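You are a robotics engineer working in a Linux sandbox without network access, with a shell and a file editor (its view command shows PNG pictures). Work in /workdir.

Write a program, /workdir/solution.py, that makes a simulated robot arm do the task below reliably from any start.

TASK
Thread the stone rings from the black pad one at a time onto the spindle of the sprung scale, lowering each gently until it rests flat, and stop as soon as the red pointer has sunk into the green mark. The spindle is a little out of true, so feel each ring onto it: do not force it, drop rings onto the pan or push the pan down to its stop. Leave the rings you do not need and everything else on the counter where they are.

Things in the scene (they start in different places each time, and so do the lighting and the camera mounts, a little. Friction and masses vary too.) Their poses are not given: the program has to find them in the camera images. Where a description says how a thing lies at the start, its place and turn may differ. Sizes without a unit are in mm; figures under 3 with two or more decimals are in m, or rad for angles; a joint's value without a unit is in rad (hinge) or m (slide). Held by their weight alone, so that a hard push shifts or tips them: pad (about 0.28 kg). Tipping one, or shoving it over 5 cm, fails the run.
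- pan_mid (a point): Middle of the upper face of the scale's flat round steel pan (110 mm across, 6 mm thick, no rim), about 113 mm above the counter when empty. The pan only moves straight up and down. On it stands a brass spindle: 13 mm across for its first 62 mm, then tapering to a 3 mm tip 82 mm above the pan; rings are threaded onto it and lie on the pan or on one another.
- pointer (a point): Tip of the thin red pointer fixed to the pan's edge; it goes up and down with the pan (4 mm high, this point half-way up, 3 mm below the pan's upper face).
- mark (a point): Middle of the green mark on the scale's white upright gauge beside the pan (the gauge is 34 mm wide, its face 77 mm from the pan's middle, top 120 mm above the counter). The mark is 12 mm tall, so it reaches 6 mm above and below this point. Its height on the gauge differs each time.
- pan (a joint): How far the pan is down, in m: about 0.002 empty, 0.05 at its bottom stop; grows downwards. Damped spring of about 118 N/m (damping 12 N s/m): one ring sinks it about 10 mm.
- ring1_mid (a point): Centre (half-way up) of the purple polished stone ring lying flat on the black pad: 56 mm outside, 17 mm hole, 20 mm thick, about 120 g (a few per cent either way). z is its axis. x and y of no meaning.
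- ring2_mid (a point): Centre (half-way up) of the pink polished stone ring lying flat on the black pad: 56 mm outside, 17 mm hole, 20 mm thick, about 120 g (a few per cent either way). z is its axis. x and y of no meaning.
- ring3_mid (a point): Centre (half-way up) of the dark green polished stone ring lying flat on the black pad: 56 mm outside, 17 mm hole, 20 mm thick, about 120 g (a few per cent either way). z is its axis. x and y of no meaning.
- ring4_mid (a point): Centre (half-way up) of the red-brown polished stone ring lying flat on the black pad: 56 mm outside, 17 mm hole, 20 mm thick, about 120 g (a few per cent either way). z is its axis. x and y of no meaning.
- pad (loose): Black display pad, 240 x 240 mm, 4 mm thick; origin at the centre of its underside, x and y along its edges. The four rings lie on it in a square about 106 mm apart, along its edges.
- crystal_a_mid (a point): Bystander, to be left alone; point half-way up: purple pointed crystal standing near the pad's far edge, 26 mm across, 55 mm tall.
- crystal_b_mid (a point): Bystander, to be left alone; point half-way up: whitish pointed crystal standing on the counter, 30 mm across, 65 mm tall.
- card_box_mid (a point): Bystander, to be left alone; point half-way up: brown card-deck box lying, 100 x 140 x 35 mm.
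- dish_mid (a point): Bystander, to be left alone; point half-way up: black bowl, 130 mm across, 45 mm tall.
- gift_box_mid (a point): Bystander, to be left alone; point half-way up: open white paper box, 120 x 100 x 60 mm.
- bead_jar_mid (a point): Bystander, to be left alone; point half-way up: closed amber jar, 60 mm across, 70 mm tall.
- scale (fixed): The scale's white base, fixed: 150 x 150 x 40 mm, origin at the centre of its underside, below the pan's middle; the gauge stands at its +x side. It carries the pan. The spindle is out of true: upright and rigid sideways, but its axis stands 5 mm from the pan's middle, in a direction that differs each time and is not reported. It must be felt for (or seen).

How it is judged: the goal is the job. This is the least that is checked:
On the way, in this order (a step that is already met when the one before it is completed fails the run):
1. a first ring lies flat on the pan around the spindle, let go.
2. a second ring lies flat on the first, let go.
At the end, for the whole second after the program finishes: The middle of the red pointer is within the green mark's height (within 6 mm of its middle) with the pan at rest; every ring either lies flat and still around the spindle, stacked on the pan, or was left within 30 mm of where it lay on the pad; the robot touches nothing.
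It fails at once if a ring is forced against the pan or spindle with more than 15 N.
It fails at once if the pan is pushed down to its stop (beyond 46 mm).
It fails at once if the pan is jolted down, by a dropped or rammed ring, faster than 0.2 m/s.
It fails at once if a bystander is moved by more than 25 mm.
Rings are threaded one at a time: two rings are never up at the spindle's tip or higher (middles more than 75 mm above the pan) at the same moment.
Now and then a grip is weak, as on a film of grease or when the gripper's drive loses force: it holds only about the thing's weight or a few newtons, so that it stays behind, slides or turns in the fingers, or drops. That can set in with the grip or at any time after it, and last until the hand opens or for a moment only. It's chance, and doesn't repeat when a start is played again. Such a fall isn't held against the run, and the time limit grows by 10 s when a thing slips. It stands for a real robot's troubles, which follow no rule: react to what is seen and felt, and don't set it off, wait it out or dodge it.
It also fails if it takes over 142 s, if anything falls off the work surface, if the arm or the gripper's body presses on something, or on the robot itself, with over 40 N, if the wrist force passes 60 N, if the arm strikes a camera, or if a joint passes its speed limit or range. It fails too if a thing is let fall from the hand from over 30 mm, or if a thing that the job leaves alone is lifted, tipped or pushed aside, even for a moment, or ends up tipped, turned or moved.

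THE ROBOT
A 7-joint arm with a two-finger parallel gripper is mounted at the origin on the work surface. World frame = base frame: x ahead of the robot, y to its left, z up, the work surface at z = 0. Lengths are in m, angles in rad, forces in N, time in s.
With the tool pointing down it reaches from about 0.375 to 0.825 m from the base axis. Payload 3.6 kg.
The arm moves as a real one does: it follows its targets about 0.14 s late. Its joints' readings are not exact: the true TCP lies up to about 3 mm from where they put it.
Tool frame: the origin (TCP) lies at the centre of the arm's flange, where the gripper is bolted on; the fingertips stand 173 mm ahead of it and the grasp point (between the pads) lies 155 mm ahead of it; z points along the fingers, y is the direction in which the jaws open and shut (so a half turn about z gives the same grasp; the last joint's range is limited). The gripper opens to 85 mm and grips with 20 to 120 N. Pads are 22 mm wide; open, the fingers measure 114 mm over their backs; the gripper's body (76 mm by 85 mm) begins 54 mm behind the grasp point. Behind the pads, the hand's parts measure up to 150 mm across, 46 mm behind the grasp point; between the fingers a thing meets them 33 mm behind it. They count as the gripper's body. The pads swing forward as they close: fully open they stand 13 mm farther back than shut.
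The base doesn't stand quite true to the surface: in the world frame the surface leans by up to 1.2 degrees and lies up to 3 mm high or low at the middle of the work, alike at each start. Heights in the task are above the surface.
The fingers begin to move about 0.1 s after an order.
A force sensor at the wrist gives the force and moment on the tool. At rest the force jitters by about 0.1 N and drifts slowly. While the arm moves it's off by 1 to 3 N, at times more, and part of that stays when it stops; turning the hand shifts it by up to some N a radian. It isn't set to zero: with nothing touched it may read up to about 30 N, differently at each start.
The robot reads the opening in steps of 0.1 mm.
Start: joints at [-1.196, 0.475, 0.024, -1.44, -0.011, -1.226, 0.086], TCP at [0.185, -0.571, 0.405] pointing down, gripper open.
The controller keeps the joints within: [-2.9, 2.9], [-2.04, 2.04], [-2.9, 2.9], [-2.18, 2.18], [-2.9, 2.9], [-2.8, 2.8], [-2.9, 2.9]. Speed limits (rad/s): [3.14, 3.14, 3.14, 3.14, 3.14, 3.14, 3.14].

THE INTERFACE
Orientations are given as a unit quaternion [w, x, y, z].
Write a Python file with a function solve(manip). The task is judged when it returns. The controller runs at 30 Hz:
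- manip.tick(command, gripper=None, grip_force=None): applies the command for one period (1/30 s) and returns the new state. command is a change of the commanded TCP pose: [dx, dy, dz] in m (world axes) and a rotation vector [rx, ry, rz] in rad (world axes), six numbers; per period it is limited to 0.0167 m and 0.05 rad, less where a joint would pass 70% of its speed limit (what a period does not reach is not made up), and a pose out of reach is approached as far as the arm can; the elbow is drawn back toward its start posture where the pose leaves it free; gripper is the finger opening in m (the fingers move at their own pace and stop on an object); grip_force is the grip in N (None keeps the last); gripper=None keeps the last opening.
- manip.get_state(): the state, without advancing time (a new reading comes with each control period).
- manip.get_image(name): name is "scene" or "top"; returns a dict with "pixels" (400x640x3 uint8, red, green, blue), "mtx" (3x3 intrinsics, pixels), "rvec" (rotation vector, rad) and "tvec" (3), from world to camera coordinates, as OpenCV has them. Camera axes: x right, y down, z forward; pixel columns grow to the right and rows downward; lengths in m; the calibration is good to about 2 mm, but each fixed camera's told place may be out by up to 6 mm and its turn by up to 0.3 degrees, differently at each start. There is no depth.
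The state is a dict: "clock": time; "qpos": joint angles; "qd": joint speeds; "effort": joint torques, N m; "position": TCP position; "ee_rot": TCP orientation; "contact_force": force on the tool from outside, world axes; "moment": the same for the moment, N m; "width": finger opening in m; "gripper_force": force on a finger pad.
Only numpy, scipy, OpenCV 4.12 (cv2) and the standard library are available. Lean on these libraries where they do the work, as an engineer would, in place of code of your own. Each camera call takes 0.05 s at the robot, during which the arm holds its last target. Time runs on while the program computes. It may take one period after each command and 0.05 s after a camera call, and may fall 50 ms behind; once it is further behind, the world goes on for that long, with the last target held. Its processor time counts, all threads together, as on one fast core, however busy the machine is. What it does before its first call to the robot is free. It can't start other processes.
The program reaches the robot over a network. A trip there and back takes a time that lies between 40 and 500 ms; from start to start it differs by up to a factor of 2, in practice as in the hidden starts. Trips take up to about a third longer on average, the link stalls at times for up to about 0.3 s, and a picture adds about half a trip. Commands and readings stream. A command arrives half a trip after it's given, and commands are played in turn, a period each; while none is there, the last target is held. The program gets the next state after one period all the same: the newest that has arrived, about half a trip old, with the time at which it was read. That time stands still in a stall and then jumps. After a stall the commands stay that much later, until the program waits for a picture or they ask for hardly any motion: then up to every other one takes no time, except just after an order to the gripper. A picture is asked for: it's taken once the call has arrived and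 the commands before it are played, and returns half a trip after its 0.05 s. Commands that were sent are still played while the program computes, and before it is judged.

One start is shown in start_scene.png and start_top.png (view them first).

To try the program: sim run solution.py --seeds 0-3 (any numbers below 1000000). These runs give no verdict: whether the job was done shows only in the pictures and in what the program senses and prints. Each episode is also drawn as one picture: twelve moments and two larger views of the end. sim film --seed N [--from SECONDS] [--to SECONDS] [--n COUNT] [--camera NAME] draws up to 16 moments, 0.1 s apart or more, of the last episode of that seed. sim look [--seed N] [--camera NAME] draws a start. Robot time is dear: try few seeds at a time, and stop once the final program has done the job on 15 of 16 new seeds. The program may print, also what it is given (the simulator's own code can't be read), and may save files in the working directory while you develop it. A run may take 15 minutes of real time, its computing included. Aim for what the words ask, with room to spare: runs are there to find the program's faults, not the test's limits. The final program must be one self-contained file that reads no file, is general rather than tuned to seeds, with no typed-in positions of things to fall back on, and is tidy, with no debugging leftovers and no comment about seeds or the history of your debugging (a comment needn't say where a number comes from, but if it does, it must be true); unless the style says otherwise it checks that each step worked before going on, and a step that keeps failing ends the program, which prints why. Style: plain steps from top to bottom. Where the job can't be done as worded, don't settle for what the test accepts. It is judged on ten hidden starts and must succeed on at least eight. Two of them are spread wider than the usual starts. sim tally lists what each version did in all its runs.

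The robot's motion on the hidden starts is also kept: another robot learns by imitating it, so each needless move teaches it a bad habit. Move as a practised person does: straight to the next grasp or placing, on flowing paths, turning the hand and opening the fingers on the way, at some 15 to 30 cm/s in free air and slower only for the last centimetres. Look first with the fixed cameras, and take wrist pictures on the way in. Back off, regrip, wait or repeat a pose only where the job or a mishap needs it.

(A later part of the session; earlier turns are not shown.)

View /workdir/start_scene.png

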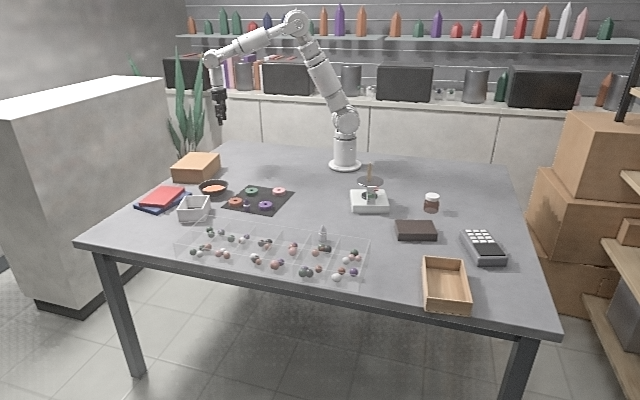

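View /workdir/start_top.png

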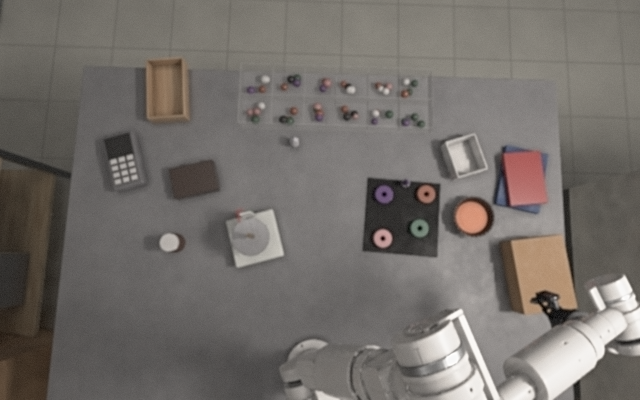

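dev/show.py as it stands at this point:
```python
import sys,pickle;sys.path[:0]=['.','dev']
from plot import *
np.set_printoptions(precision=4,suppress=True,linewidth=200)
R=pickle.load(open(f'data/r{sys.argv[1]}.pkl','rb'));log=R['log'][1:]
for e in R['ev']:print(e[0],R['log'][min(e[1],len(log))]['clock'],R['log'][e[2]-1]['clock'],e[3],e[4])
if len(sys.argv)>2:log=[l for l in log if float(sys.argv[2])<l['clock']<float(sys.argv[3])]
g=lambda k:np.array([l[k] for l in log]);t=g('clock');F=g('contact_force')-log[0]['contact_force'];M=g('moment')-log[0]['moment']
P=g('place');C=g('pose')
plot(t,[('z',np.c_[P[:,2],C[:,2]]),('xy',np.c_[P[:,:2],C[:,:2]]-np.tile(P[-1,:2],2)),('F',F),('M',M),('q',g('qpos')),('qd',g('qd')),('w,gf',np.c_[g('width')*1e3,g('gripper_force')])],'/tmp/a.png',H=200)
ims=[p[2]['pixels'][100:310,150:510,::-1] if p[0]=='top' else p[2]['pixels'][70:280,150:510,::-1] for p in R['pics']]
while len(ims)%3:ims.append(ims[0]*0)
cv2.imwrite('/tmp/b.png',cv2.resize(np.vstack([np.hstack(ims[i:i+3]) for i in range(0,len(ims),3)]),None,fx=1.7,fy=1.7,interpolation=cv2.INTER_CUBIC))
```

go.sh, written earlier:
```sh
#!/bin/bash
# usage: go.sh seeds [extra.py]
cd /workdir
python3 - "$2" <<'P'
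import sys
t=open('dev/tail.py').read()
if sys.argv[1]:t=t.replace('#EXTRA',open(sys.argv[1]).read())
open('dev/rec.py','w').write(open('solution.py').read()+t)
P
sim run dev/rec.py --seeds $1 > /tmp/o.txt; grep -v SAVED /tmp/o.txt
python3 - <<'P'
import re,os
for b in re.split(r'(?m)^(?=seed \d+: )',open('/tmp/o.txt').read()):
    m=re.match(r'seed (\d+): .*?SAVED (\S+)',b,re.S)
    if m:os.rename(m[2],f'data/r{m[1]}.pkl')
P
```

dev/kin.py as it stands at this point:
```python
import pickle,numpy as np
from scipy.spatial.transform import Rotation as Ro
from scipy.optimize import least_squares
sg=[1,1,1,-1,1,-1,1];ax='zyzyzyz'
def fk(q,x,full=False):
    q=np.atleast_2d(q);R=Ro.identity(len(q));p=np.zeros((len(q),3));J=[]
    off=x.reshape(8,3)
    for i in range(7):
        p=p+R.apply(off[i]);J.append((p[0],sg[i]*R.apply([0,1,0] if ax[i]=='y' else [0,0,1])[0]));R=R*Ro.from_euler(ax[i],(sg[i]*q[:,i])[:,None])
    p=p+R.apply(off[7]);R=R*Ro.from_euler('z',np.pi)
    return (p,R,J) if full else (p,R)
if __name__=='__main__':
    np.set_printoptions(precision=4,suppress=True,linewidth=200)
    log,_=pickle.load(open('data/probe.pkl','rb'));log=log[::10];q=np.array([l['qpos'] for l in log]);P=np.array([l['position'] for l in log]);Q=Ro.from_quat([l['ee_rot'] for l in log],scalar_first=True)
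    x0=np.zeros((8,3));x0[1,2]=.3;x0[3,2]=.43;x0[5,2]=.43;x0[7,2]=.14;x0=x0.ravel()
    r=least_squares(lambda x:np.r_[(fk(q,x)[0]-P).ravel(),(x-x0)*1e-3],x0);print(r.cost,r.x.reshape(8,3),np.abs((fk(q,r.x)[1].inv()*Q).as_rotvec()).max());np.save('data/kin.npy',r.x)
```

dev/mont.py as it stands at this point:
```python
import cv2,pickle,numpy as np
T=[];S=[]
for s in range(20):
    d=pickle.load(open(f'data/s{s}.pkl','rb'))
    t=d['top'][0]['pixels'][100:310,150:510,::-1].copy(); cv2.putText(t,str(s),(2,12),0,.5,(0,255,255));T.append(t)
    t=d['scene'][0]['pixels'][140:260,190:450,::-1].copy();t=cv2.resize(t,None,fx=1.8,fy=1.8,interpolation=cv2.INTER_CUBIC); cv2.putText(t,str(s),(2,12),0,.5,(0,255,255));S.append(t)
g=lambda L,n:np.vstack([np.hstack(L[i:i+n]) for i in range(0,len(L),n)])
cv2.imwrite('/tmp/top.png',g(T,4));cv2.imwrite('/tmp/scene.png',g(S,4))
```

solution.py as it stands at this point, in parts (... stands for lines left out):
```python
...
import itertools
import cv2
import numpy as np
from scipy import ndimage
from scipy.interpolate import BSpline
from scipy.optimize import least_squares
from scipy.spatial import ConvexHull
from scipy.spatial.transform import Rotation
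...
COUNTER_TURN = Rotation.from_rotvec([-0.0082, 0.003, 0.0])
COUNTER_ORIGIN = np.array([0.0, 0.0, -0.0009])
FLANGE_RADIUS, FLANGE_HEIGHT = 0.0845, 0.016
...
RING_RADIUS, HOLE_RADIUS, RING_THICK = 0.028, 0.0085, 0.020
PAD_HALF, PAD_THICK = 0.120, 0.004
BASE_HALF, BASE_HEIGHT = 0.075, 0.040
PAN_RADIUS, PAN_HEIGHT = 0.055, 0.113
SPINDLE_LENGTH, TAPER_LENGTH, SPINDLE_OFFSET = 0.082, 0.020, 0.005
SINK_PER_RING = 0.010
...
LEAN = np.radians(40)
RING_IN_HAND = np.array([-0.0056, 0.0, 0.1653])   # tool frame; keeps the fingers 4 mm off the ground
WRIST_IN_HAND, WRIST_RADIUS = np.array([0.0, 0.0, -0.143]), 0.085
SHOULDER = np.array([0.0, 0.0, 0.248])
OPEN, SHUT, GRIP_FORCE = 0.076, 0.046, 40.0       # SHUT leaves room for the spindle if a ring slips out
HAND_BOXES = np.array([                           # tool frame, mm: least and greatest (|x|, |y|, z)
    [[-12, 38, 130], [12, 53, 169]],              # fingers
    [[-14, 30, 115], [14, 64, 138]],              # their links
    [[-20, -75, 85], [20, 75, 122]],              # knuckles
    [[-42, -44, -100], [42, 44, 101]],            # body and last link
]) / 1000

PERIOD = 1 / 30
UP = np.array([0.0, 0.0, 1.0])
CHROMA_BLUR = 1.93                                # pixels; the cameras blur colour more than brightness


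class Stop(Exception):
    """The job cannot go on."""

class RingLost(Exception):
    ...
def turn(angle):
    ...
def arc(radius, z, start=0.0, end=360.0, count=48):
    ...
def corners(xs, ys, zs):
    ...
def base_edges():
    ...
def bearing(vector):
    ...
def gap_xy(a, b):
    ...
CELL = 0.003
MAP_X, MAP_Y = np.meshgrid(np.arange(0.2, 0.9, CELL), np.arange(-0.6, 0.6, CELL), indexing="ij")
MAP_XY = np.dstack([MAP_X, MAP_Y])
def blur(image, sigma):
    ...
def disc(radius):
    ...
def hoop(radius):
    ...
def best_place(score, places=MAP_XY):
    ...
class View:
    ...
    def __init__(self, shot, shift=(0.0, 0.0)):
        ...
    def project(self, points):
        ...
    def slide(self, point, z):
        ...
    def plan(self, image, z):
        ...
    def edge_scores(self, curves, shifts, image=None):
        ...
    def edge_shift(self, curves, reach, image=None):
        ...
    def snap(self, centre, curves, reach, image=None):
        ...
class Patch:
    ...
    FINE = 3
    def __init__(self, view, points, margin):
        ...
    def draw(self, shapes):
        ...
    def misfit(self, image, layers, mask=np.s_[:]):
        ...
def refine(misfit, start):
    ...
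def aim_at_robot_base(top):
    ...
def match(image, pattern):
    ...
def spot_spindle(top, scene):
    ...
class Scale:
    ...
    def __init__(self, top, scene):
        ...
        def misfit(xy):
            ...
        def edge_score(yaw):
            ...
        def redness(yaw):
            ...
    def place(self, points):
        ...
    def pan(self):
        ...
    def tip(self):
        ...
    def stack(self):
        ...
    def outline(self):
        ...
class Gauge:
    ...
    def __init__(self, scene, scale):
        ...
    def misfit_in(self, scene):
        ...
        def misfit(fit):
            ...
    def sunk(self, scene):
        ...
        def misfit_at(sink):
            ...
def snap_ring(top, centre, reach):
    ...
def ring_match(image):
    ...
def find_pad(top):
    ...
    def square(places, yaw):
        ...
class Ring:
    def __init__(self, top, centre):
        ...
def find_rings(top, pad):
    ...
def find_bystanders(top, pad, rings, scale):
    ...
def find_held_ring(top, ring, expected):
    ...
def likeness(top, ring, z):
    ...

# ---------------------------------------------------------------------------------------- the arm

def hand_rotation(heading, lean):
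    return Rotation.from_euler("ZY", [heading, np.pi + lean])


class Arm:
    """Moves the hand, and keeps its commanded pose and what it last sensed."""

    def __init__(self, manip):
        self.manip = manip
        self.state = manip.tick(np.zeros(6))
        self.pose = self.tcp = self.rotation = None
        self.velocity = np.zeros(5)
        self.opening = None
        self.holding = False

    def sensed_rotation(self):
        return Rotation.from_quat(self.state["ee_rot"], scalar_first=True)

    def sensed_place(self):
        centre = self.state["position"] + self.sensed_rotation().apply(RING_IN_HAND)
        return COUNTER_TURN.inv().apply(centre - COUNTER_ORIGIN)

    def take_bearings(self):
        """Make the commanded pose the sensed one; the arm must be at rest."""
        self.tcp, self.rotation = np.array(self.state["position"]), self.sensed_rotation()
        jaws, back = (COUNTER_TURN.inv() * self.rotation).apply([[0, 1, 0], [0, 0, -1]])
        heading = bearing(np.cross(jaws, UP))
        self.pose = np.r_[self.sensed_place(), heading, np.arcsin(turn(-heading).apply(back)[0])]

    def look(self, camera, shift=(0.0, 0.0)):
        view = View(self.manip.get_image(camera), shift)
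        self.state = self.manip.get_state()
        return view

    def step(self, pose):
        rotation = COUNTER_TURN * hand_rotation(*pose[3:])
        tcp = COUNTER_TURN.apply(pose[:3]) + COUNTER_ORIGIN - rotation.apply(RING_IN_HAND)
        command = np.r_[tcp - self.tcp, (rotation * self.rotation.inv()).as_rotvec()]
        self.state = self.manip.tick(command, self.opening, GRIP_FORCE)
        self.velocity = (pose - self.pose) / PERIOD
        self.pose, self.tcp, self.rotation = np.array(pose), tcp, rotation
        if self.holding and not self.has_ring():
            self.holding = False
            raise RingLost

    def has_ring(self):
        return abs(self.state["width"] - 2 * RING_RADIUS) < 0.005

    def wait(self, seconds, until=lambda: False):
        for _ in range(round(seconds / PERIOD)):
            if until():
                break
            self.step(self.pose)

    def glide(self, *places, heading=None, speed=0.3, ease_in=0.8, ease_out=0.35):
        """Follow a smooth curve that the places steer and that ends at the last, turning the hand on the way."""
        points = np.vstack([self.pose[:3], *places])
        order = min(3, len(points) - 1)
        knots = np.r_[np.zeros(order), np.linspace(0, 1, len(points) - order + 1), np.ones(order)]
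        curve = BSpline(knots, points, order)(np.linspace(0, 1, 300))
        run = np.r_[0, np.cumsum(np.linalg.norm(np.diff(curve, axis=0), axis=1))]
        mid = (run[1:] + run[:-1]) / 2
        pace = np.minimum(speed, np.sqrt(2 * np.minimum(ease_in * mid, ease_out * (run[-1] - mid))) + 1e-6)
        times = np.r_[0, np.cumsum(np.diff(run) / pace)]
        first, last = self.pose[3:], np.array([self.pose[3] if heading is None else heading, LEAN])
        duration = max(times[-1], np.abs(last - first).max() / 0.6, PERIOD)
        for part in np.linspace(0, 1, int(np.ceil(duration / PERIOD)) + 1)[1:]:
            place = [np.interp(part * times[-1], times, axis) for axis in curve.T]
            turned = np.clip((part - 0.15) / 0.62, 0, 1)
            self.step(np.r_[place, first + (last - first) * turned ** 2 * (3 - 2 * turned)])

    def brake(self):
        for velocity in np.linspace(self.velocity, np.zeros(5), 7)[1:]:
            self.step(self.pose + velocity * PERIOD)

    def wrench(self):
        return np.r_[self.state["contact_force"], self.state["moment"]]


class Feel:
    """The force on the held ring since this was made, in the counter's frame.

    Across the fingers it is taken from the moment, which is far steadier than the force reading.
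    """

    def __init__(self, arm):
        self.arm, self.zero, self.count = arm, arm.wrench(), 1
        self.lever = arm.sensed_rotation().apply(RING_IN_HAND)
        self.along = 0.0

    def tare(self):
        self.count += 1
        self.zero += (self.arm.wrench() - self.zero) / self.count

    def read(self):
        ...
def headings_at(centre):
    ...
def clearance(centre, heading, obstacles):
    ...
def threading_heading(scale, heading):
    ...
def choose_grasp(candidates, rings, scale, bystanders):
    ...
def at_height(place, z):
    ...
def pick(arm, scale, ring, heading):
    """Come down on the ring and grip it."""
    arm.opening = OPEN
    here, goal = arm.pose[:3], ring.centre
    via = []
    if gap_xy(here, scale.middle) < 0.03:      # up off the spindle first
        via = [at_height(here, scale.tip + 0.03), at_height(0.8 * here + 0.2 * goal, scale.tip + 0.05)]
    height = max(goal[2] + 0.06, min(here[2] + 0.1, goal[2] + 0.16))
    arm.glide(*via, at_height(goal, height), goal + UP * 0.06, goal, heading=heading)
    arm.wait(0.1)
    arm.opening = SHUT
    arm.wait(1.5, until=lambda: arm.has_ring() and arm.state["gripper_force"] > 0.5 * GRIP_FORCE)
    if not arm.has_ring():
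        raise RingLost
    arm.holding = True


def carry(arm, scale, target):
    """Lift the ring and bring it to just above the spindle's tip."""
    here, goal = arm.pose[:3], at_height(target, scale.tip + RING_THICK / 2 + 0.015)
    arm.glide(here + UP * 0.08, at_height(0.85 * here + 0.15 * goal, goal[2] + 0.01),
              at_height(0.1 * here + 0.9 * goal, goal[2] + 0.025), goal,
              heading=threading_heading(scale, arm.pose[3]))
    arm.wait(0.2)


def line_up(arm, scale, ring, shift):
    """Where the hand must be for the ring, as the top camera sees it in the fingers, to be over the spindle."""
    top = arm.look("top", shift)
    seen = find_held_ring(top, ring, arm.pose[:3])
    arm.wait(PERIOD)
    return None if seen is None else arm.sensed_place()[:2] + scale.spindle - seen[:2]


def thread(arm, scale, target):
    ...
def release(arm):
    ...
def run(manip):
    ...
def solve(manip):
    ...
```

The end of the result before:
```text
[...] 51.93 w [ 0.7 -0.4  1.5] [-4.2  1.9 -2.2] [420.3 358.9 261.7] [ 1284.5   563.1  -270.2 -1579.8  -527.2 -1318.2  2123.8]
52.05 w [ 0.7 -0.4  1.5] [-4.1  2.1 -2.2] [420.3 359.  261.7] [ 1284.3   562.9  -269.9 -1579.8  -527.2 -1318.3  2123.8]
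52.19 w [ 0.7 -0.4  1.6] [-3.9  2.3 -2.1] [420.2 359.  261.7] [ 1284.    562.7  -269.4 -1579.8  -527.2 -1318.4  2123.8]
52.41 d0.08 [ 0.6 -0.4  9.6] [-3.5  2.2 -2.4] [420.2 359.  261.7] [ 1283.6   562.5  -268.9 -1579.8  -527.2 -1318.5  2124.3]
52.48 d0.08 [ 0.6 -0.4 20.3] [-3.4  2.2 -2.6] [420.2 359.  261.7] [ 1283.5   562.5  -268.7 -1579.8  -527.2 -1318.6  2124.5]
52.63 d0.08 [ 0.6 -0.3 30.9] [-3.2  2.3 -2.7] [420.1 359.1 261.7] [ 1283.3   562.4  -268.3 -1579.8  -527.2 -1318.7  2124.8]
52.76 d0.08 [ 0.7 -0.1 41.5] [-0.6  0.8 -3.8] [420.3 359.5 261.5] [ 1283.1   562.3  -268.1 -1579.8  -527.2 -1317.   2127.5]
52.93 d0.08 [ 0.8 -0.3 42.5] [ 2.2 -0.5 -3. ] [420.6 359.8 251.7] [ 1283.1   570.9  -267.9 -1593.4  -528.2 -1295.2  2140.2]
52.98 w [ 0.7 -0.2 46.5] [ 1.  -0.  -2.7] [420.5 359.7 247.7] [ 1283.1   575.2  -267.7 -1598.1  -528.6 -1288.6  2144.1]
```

```bash
cd /workdir; python3 - <<'E'
s=open('solution.py').read()
a=s.index('class Arm:');b=s.index('class Feel:')
s=s[:a]+'''class Arm:
    """Moves the hand, and keeps its commanded pose and what it last sensed."""

    def __init__(self, manip):
        self.manip = manip
        self.state = manip.tick([0, 0, 1e-5, 0, 0, 0])
        self.pose = self.tcp = self.rotation = None
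        self.velocity = np.zeros(5)
        self.opening = None
        self.holding = False

    def sensed_rotation(self):
        return Rotation.from_quat(self.state["ee_rot"], scalar_first=True)

    def sensed_place(self):
        centre = self.state["position"] + self.sensed_rotation().apply(RING_IN_HAND)
        return COUNTER_TURN.inv().apply(centre - COUNTER_ORIGIN)

    def take_bearings(self):
        """Make the commanded pose the sensed one; the arm must be at rest."""
        self.tcp, self.rotation = np.array(self.state["position"]), self.sensed_rotation()
        jaws, back = (COUNTER_TURN.inv() * self.rotation).apply([[0, 1, 0], [0, 0, -1]])
        heading = bearing(np.cross(jaws, UP))
        self.pose = np.r_[self.sensed_place(), heading, np.arcsin(turn(-heading).apply(back)[0])]

    def check_bearings(self):
        """At rest: take over what the hand is off its commanded place by, apart from the joints' play."""
        off = self.sensed_place() - self.pose[:3]
        off[:2] *= max(0.0, 1 - JOINT_PLAY / (np.linalg.norm(off[:2]) + 1e-9))
        self.pose[:3] += off
        self.tcp = self.tcp + COUNTER_TURN.apply(off)

    def look(self, camera, shift=(0.0, 0.0)):
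        view = View(self.manip.get_image(camera), shift)
        self.state = self.manip.get_state()
        return view

    def step(self, pose):
        rotation = COUNTER_TURN * hand_rotation(*pose[3:])
        tcp = COUNTER_TURN.apply(pose[:3]) + COUNTER_ORIGIN - rotation.apply(RING_IN_HAND)
        command = np.r_[tcp - self.tcp, (rotation * self.rotation.inv()).as_rotvec()]
        self.state = self.manip.tick(command, self.opening, GRIP_FORCE)
        self.velocity = (pose - self.pose) / PERIOD
        self.pose, self.tcp, self.rotation = np.array(pose), tcp, rotation
        if self.holding and not self.has_ring():
            self.holding = False
            raise RingLost

    def has_ring(self):
        return abs(self.state["width"] - 2 * RING_RADIUS + 0.001) < 0.005

    def wait(self, seconds, until=lambda: False):
        for _ in range(round(seconds / PERIOD)):
            if until():
                break
            self.step(self.pose)

    def glide(self, *places, heading=None, speed=0.28):
        """Follow a smooth curve that the places steer and that ends at the last, turning the hand on the way."""
        points = np.vstack([self.pose[:3], *places])
        order = min(3, len(points) - 1)
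        knots = np.r_[np.zeros(order), np.linspace(0, 1, len(points) - order + 1), np.ones(order)]
        curve = BSpline(knots, points, order)(np.linspace(0, 1, 300))
        run = np.r_[0, np.cumsum(np.linalg.norm(np.diff(curve, axis=0), axis=1))]
        mid = (run[1:] + run[:-1]) / 2
        pace = np.minimum(speed, np.sqrt(2 * np.minimum(SPEED_UP * mid, SLOW_DOWN * (run[-1] - mid))) + 1e-6)
        times = np.r_[0, np.cumsum(np.diff(run) / pace)]
        first, last = self.pose[3:], np.array([self.pose[3] if heading is None else heading, LEAN])
        sweep = abs(last[0] - first[0] - bearing(points[-1]) + bearing(points[0])) + abs(last[1] - first[1])
        parts = np.linspace(0, 1, int(max(times[-1], sweep / TURN_RATE) / PERIOD) + 2)
        poses = np.column_stack([np.interp(parts * times[-1], times, axis) for axis in curve.T]
                                + [np.interp(parts, [0.1, 0.8], [first[0], last[0]]),
                                   np.interp(parts, [0.3, 0.8], [first[1], last[1]])])
        for pose in ndimage.uniform_filter1d(np.pad(poses, ((2, 3), (0, 0)), "edge"), 7, axis=0, mode="nearest"):
            self.step(pose)

    def brake(self):
        for velocity in np.linspace(self.velocity, np.zeros(5), 7)[1:]:
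            self.step(self.pose + velocity * PERIOD)

    def wrench(self):
        return np.r_[self.state["contact_force"], self.state["moment"]]


'''+s[b:]
s=s.replace('''PERIOD = 1 / 30
''','''JOINT_PLAY = 0.0013                               # how far the hand floats sideways of its target
SPEED_UP, SLOW_DOWN, TURN_RATE = 0.8, 0.45, 1.0   # m/s^2, m/s^2, rad/s

PERIOD = 1 / 30
''')
s=s.replace('''    seen = find_held_ring(top, ring, arm.pose[:3])
    arm.wait(PERIOD)
    return None if seen is None else arm.sensed_place()[:2] + scale.spindle - seen[:2]''','''    arm.check_bearings()
    seen = find_held_ring(top, ring, arm.pose[:3])
    return None if seen is None else arm.sensed_place()[:2] + scale.spindle - seen[:2]''')
s=s.replace('''    arm.holding = True
''','''    arm.holding = True
    arm.check_bearings()
''')
s=s.replace('''    arm.glide(here + UP * 0.08, at_height(0.85 * here + 0.15 * goal, goal[2] + 0.01),
              at_height(0.1 * here + 0.9 * goal, goal[2] + 0.025), goal,
              heading=threading_heading(scale, arm.pose[3]))
    arm.wait(0.2)''','''    arm.glide(here + UP * 0.08, at_height(0.85 * here + 0.15 * goal, goal[2] + 0.01), goal + UP * 0.035,
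              goal + UP * 0.02, goal, heading=threading_heading(scale, arm.pose[3]))
    arm.wait(0.1)''')
s=s.replace('''    arm.wait(0.1)
    arm.opening = SHUT''','''    arm.opening = SHUT''')
open('solution.py','w').write(s)
E
cat > dev/fake.py <<'E'
import sys,pickle;sys.path[:0]=['.','dev']
import solution as S
from solution import *
np.set_printoptions(precision=2,suppress=True,linewidth=220)
X=np.load('data/kin.npy').reshape(8,3);q0=np.array([-1.196,.475,.024,-1.44,-.011,-1.226,.086]);sg=[1,1,1,-1,1,-1,1]
def fk(q):
    R=np.eye(3);p=np.zeros(3);J=[]
    for i in range(7):
        p=p+R@X[i];a=sg[i]*R[:,1 if i%2 else 2];J.append((p,a));c,s=np.cos(sg[i]*q[i]),np.sin(sg[i]*q[i])
        R=R@(np.array([[c,0,s],[0,1,0],[-s,0,c]]) if i%2 else np.array([[c,-s,0],[s,c,0],[0,0,1]]))
    p=p+R@X[7];A=np.array([a for o,a in J]);O=np.array([o for o,a in J])
    return p,R@np.diag([-1,-1,1.]),np.r_[np.cross(A,p-O).T,A.T]
class Fake:
    def __init__(s):s.q=q0.copy();s.p,s.R,_=fk(s.q);s.Q=[];s.w=.085;s.cmd=[];s.poses=[]
    def get_state(s):return dict(position=s.p,ee_rot=Rotation.from_matrix(s.R).as_quat(scalar_first=True),width=s.w,gripper_force=40,contact_force=np.zeros(3),moment=np.zeros(3),clock=len(s.Q)/30,qpos=s.q,qd=s.q*0)
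    def tick(s,c,g=None,f=None):
        c=np.array(c,float);s.p=s.p+c[:3];s.R=Rotation.from_rotvec(c[3:]).as_matrix()@s.R;s.cmd.append(c)
        if g:s.w=max(g,.054)
        for k in range(2):
            p,R,J=fk(s.q);P=np.linalg.pinv(J);s.q=s.q+P@np.r_[s.p-p,Rotation.from_matrix(s.R@R.T).as_rotvec()]+.01*(np.eye(7)-P@J)@((q0-s.q)*[0,1,1,1,1,1,0])
        s.Q.append(s.q);return s.get_state()
def trial(name,scale,rings,by):
    m=Fake();arm=Arm(m);arm.take_bearings();room=[];st=arm.step;cur=[None];low=[]
    def step(p):
        st(p);o=np.vstack([scale.outline(),by]+[r.centre+arc(RING_RADIUS,.01,count=24) for r in rings if r is not cur[0]])
        if abs(p[4]-LEAN)<.02 and gap_xy(p,[*scale.spindle,0,0,0])>.003:
            room.append(clearance(p[:3],p[3],o))
            if arm.holding:
                d=o-p[:3];low.append(np.hypot(np.maximum(np.hypot(d[:,0],d[:,1])-.028,0),np.maximum(np.abs(d[:,2])-.01,0)).min())
        elif abs(p[4]-LEAN)>=.02:
            local=hand_rotation(*p[3:]).inv().apply(o-p[:3])+RING_IN_HAND;room.append(np.linalg.norm(local-WRIST_IN_HAND,axis=1).min()-WRIST_RADIUS)
    arm.step=step;txt='';T=[]
    for k in range(3):
        r,h,rm=choose_grasp(rings,rings,scale,by)[:3];cur[0]=r;n=len(room);pick(arm,scale,r,h);T.append(len(m.Q));a=min(room[n:]);n=len(room);carry(arm,scale,scale.spindle);T.append(len(m.Q));b=min(room[n:]);thread(arm,scale,scale.spindle);release(arm);T.append(len(m.Q));rings.remove(r);scale.rings+=1
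        txt+=f' [{rm*1e3:.0f} {a*1e3:.0f} {b*1e3:.0f}]'
    Q=np.array(m.Q);C=np.array(m.cmd);v=np.abs(np.diff(Q,axis=0)).max(0)*30
    print(name,txt,f'ring {min(low)*1e3:.0f}','q4',Q[:,3].min().round(2),'q7',Q[:,6].max().round(2),'q6',Q[:,5].max().round(2),'v',v.max().round(2),v.argmax(),'cmd',(np.linalg.norm(C[:,:3],axis=1).max()*30).round(2),(np.linalg.norm(C[:,3:],axis=1).max()*30).round(2),np.diff([0]+T)/30)
if __name__=='__main__':
  for f in sys.argv[1:] or [f'data/s{s}.pkl' for s in range(20)]:
    d=pickle.load(open(f,'rb'));top,scene=View(d['top'][0]),View(d['scene'][0]);aim_at_robot_base(top)
    scale=Scale(top,scene);pad=find_pad(top);rings=find_rings(top,pad);by=find_bystanders(top,pad,rings,scale);trial(f,scale,rings,by)
E
OMP_NUM_THREADS=1 python3 dev/fake.py
```

```text
data/s0.pkl  [15 15 15] [17 16 17] [24 24 24] ring 28 q4 -1.97 q7 2.5 q6 -0.67 v 1.77 6 cmd 0.37 0.62 [2.87 2.3  1.97 2.47 2.33 1.73 2.67 2.6  1.47]
data/s1.pkl  [31 31 31] [60 16 46] [32 20 32] ring 29 q4 -2.07 q7 2.51 q6 -0.55 v 1.92 6 cmd 0.37 0.6 [2.9  2.4  1.97 2.67 2.57 1.73 2.83 2.77 1.47]
data/s2.pkl  [16 16 16] [19 16 19] [-1 -1 -1] ring 32 q4 -1.97 q7 2.65 q6 -0.64 v 1.9 6 cmd 0.35 0.74 [3.1  2.13 1.97 2.6  2.5  1.73 2.1  2.03 1.47]
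data/s3.pkl  [27 27 27] [43 10 43] [12 12 12] ring 10 q4 -2.08 q7 2.46 q6 -0.21 v 1.93 6 cmd 0.36 0.61 [2.7  3.   1.97 3.3  3.2  1.73 3.53 3.47 1.47]
data/s4.pkl  [21 18 21] [31 16 31] [30 24 30] ring 29 q4 -2.02 q7 2.52 q6 -0.43 v 1.58 6 cmd 0.36 0.54 [3.07 2.5  1.97 2.6  2.5  1.73 2.8  2.73 1.47]
data/s5.pkl  [31 31 31] [14 14 14] [14 14 14] ring 29 q4 -2.13 q7 2.57 q6 -0.73 v 1.82 6 cmd 0.36 0.51 [3.17 2.37 1.97 2.47 2.37 1.73 2.73 2.67 1.47]
data/s6.pkl  [22 22 22] [15 10 15] [77 20 44] ring 29 q4 -2.13 q7 2.53 q6 -0.33 v 2.0 6 cmd 0.36 0.59 [2.83 2.67 1.97 3.27 3.13 1.73 3.   2.93 1.47]
data/s7.pkl  [16 16 17] [52 10 44] [15 15 15] ring 29 q4 -2.04 q7 2.44 q6 -0.4 v 1.48 6 cmd 0.34 0.53 [2.97 3.13 1.97 3.13 3.   1.73 3.37 3.3  1.47]
data/s8.pkl  [13 13 13] [46 16 46] [13 13 13] ring 29 q4 -2.03 q7 2.51 q6 -0.68 v 1.81 6 cmd 0.37 0.61 [2.83 2.47 1.97 2.67 2.53 1.73 2.9  2.83 1.47]
data/s9.pkl  [13 13 13] [27 16 27] [14 14 14] ring 29 q4 -2.2 q7 2.64 q6 -0.41 v 1.97 6 cmd 0.36 0.52 [3.03 2.47 1.97 2.7  2.57 1.73 2.87 2.8  1.47]
data/s10.pkl  [37 37 37] [63 16 46] [11 11 11] ring 29 q4 -2.1 q7 2.52 q6 -0.61 v 1.96 6 cmd 0.37 0.59 [2.87 2.43 1.97 2.63 2.5  1.73 2.8  2.73 1.47]
data/s11.pkl  [13 12 13] [69 16 47] [19 19 19] ring 12 q4 -2.05 q7 2.55 q6 -0.31 v 1.74 6 cmd 0.38 0.75 [2.8  2.57 1.97 2.63 2.5  1.73 2.9  2.83 1.47]
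data/s12.pkl  [16 16 16] [37 11 37] [12 12 12] ring 29 q4 -2.02 q7 2.49 q6 -0.5 v 1.61 6 cmd 0.36 0.54 [3.13 2.73 1.97 2.97 2.87 1.73 3.2  3.13 1.47]
data/s13.pkl  [12 12 12] [24 16 24] [14 14 14] ring 29 q4 -2.05 q7 2.5 q6 -0.48 v 1.84 6 cmd 0.37 0.59 [3.   2.57 1.97 2.77 2.67 1.73 2.93 2.87 1.47]
data/s14.pkl  [16 16 16] [41 10 41] [12 12 12] ring 28 q4 -2.13 q7 2.56 q6 -0.34 v 2.27 6 cmd 0.38 0.73 [2.6  2.93 1.97 3.13 3.   1.73 3.33 3.27 1.47]
data/s15.pkl  [16 13 16] [65 16 46] [15 15 15] ring 29 q4 -2.06 q7 2.47 q6 -0.32 v 1.68 6 cmd 0.36 0.58 [2.93 2.5  1.97 2.7  2.6  1.73 2.97 2.9  1.47]
data/s16.pkl  [13 13 13] [68 16 46] [12 12 12] ring 29 q4 -2.1 q7 2.6 q6 -0.74 v 1.79 6 cmd 0.36 0.53 [3.13 2.53 1.97 2.63 2.53 1.73 2.9  2.83 1.47]
data/s17.pkl  [14 12 12] [65 16 46] [13 13 13] ring 29 q4 -2.07 q7 2.49 q6 -0.67 v 1.77 6 cmd 0.36 0.54 [3.   2.5  1.97 2.7  2.57 1.73 2.97 2.9  1.47]
data/s18.pkl  [19 19 19] [10 10 10] [12 12 12] ring 18 q4 -2.18 q7 2.67 q6 -0.35 v 2.22 6 cmd 0.37 0.66 [2.8  2.83 1.97 2.77 2.67 1.73 3.1  3.03 1.47]
data/s19.pkl  [45 45 45] [40 16 40] [31 24 31] ring 31 q4 -2.16 q7 2.59 q6 -0.5 v 1.85 6 cmd 0.35 0.51 [3.13 2.43 1.97 2.6  2.47 1.73 2.8  2.73 1.47]
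```

```bash
cd /workdir; python3 - <<'E'
s=open('solution.py').read()
s=s.replace('''    via = []
    if gap_xy(here, scale.middle) < 0.03:      # up off the spindle first
        via = [at_height(here, scale.tip + 0.03), at_height(0.8 * here + 0.2 * goal, scale.tip + 0.05)]
    height = max(goal[2] + 0.06, min(here[2] + 0.1, goal[2] + 0.16))
    arm.glide(*via, at_height(goal, height), goal + UP * 0.06, goal, heading=heading)
''','''    if gap_xy(here, scale.middle) < 0.03:                    # up off the spindle first
        via = [at_height(here, scale.tip + 0.045), at_height(0.8 * here + 0.2 * goal, scale.tip + 0.055)]
    else:                                                    # round the robot's base, which spares the elbow
        halfway = (here + goal) / 2
        radius = (gap_xy(here, 0) + gap_xy(goal, 0)) / 2 + 0.12 * gap_xy(here, goal)
        via = [at_height(halfway * radius / gap_xy(halfway, 0), here[2])]
    height = max(goal[2] + 0.06, min(here[2] + 0.1, goal[2] + 0.14))
    arm.glide(*via, at_height(goal, height), goal + UP * 0.06, goal, heading=heading)
''')
s=s.replace("np.interp(parts, [0.1, 0.8], [first[0], last[0]])","np.interp(parts, [0.05, 0.8], [first[0], last[0]])").replace("np.interp(parts, [0.3, 0.8], [first[1], last[1]])","np.interp(parts, [0.2, 0.85], [first[1], last[1]])")
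s=s.replace("0.8, 0.45, 1.0 ","0.8, 0.45, 0.9 ")
open('solution.py','w').write(s)
E
OMP_NUM_THREADS=1 python3 dev/fake.py; dev/go.sh 1; python3 dev/show.py 1
```

View /tmp/a.png

View /tmp/b.png

```text
data/s0.pkl  [15 15 15] [17 16 17] [24 24 24] ring 28 q4 -1.81 q7 2.5 q6 -0.67 v 1.33 6 cmd 0.35 0.48 [3.   2.3  1.97 2.47 2.33 1.73 2.67 2.6  1.47]
data/s1.pkl  [31 31 31] [60 23 46] [32 26 32] ring 29 q4 -2.05 q7 2.46 q6 -0.55 v 1.4 6 cmd 0.34 0.46 [3.07 2.4  1.97 2.67 2.57 1.73 2.83 2.77 1.47]
data/s2.pkl  [16 16 15] [19 19 19] [-1 -1 -1] ring 32 q4 -1.9 q7 2.62 q6 -0.64 v 1.35 6 cmd 0.31 0.58 [3.4  2.13 1.97 2.6  2.5  1.73 2.1  2.03 1.47]
data/s3.pkl  [27 27 27] [43 16 43] [12 12 12] ring 10 q4 -2.04 q7 2.46 q6 -0.21 v 1.49 6 cmd 0.35 0.45 [2.83 3.   1.97 3.3  3.2  1.73 3.53 3.47 1.47]
data/s4.pkl  [21 20 21] [31 23 31] [30 26 30] ring 29 q4 -2.02 q7 2.52 q6 -0.43 v 1.15 6 cmd 0.34 0.4 [3.23 2.5  1.97 2.6  2.5  1.73 2.8  2.73 1.47]
data/s5.pkl  [31 31 31] [14 14 14] [14 14 14] ring 29 q4 -1.94 q7 2.5 q6 -0.78 v 1.28 6 cmd 0.34 0.38 [3.33 2.37 1.97 2.5  2.37 1.73 2.73 2.67 1.47]
data/s6.pkl  [22 22 22] [15 15 15] [77 25 44] ring 29 q4 -2.04 q7 2.47 q6 -0.33 v 1.49 6 cmd 0.35 0.44 [2.97 2.67 1.97 3.27 3.13 1.73 3.   2.93 1.47]
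data/s7.pkl  [16 16 17] [52 16 44] [15 15 15] ring 29 q4 -2.04 q7 2.44 q6 -0.39 v 1.14 6 cmd 0.34 0.38 [3.13 3.13 1.97 3.13 3.   1.73 3.37 3.3  1.47]
data/s8.pkl  [13 13 13] [46 23 46] [13 13 13] ring 29 q4 -2.03 q7 2.51 q6 -0.68 v 1.35 6 cmd 0.35 0.46 [3.   2.47 1.97 2.67 2.53 1.73 2.9  2.83 1.47]
data/s9.pkl  [13 13 13] [27 22 27] [14 14 14] ring 29 q4 -2.08 q7 2.55 q6 -0.41 v 1.41 6 cmd 0.34 0.38 [3.2  2.47 1.97 2.7  2.57 1.73 2.87 2.8  1.47]
data/s10.pkl  [37 37 37] [63 23 46] [11 11 11] ring 29 q4 -1.98 q7 2.48 q6 -0.61 v 1.43 6 cmd 0.34 0.44 [3.03 2.43 1.97 2.63 2.5  1.73 2.8  2.73 1.47]
data/s11.pkl  [13 13 13] [69 23 47] [19 19 19] ring 12 q4 -2.05 q7 2.55 q6 -0.31 v 1.31 6 cmd 0.34 0.59 [3.   2.57 1.97 2.63 2.5  1.73 2.9  2.83 1.47]
data/s12.pkl  [16 16 16] [37 17 37] [12 12 12] ring 29 q4 -2.02 q7 2.48 q6 -0.5 v 1.16 6 cmd 0.34 0.4 [3.3  2.73 1.97 2.97 2.87 1.73 3.2  3.13 1.47]
data/s13.pkl  [12 12 12] [24 17 24] [14 14 14] ring 29 q4 -2.04 q7 2.5 q6 -0.48 v 1.33 6 cmd 0.34 0.45 [3.17 2.57 1.97 2.8  2.67 1.73 2.97 2.87 1.47]
data/s14.pkl  [16 16 16] [41 16 41] [12 12 12] ring 28 q4 -2.06 q7 2.53 q6 -0.34 v 1.74 6 cmd 0.35 0.57 [2.73 2.93 1.97 3.13 3.   1.73 3.33 3.27 1.47]
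data/s15.pkl  [16 15 16] [65 17 46] [15 15 15] ring 29 q4 -2.06 q7 2.47 q6 -0.32 v 1.24 6 cmd 0.34 0.44 [3.1  2.5  1.97 2.7  2.6  1.73 3.   2.9  1.47]
data/s16.pkl  [13 13 13] [68 23 46] [12 12 12] ring 29 q4 -2.04 q7 2.6 q6 -0.78 v 1.26 6 cmd 0.34 0.5 [3.3  2.53 1.97 2.63 2.53 1.73 2.9  2.83 1.47]
data/s17.pkl  [14 12 12] [65 22 46] [13 13 13] ring 29 q4 -2.01 q7 2.49 q6 -0.63 v 1.28 6 cmd 0.34 0.4 [3.17 2.5  1.97 2.7  2.57 1.73 2.97 2.9  1.47]
data/s18.pkl  [19 19 19] [10 10 10] [12 12 12] ring 18 q4 -2.07 q7 2.61 q6 -0.35 v 1.63 6 cmd 0.34 0.5 [2.97 2.83 1.97 2.77 2.67 1.73 3.1  3.03 1.47]
data/s19.pkl  [45 45 45] [40 23 40] [31 26 31] ring 31 q4 -2.01 q7 2.5 q6 -0.5 v 1.29 6 cmd 0.34 0.37 [3.33 2.43 1.97 2.6  2.47 1.73 2.8  2.73 1.47]
seed 1: ran (37.12 s, 0.24 s of it while the program computed)
  peaks (forces smoothed over 0.04 s; joint_speed as a share of its limit): {'wrist_N': 6.21, 'joint_speed': 0.44}
  printed:
    the pointer stands 28.4 mm above the middle of the mark
    ring 1 is on; the pointer has sunk 12.4 mm
    ring 2 is on; the pointer has sunk 23.9 mm
    ring 3 is on; the pointer has sunk 30.1 mm
seed 1 drawn, picture: /workdir/pics/film_23_1.png
1 run
pick 1.2333 4.9167 None []
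carry 4.9333 7.3083 None [array([0.5826, 0.14  ])]
find_held_ring 7.9667 7.3083 [0.5793 0.145  0.2199] [array([0.5831, 0.1413, 0.2199])]
line_up 7.9667 7.3083 [0.5868 0.1375] [array([-2.9 ,  1.55])]
thread 7.9667 11.7417 True [array([0.5868, 0.1375])]
release 11.7667 12.0667 None []
pick 12.7667 16.1 None []
carry 16.1333 18.6417 None [array([0.5829, 0.1384])]
find_held_ring 19.3333 18.6417 [0.579  0.1383 0.2095] [array([0.5829, 0.1384, 0.2095])]
line_up 19.3333 18.6417 [0.5866 0.1402] [array([-2.9 ,  1.55])]
thread 19.3333 23.1917 True [array([0.5866, 0.1402])]
release 23.225 23.4917 None []
pick 24.125 27.65 None []
carry 27.6833 30.4083 None [array([0.5831, 0.14  ])]
find_held_ring 31.0167 30.4083 [0.5806 0.1391 0.1997] [array([0.5831, 0.14  , 0.1997])]
line_up 31.0167 30.4083 [0.5847 0.1415] [array([-2.9 ,  1.55])]
thread 31.0167 33.5 True [array([0.5847, 0.1415])]
release 33.5667 33.8583 None []
```

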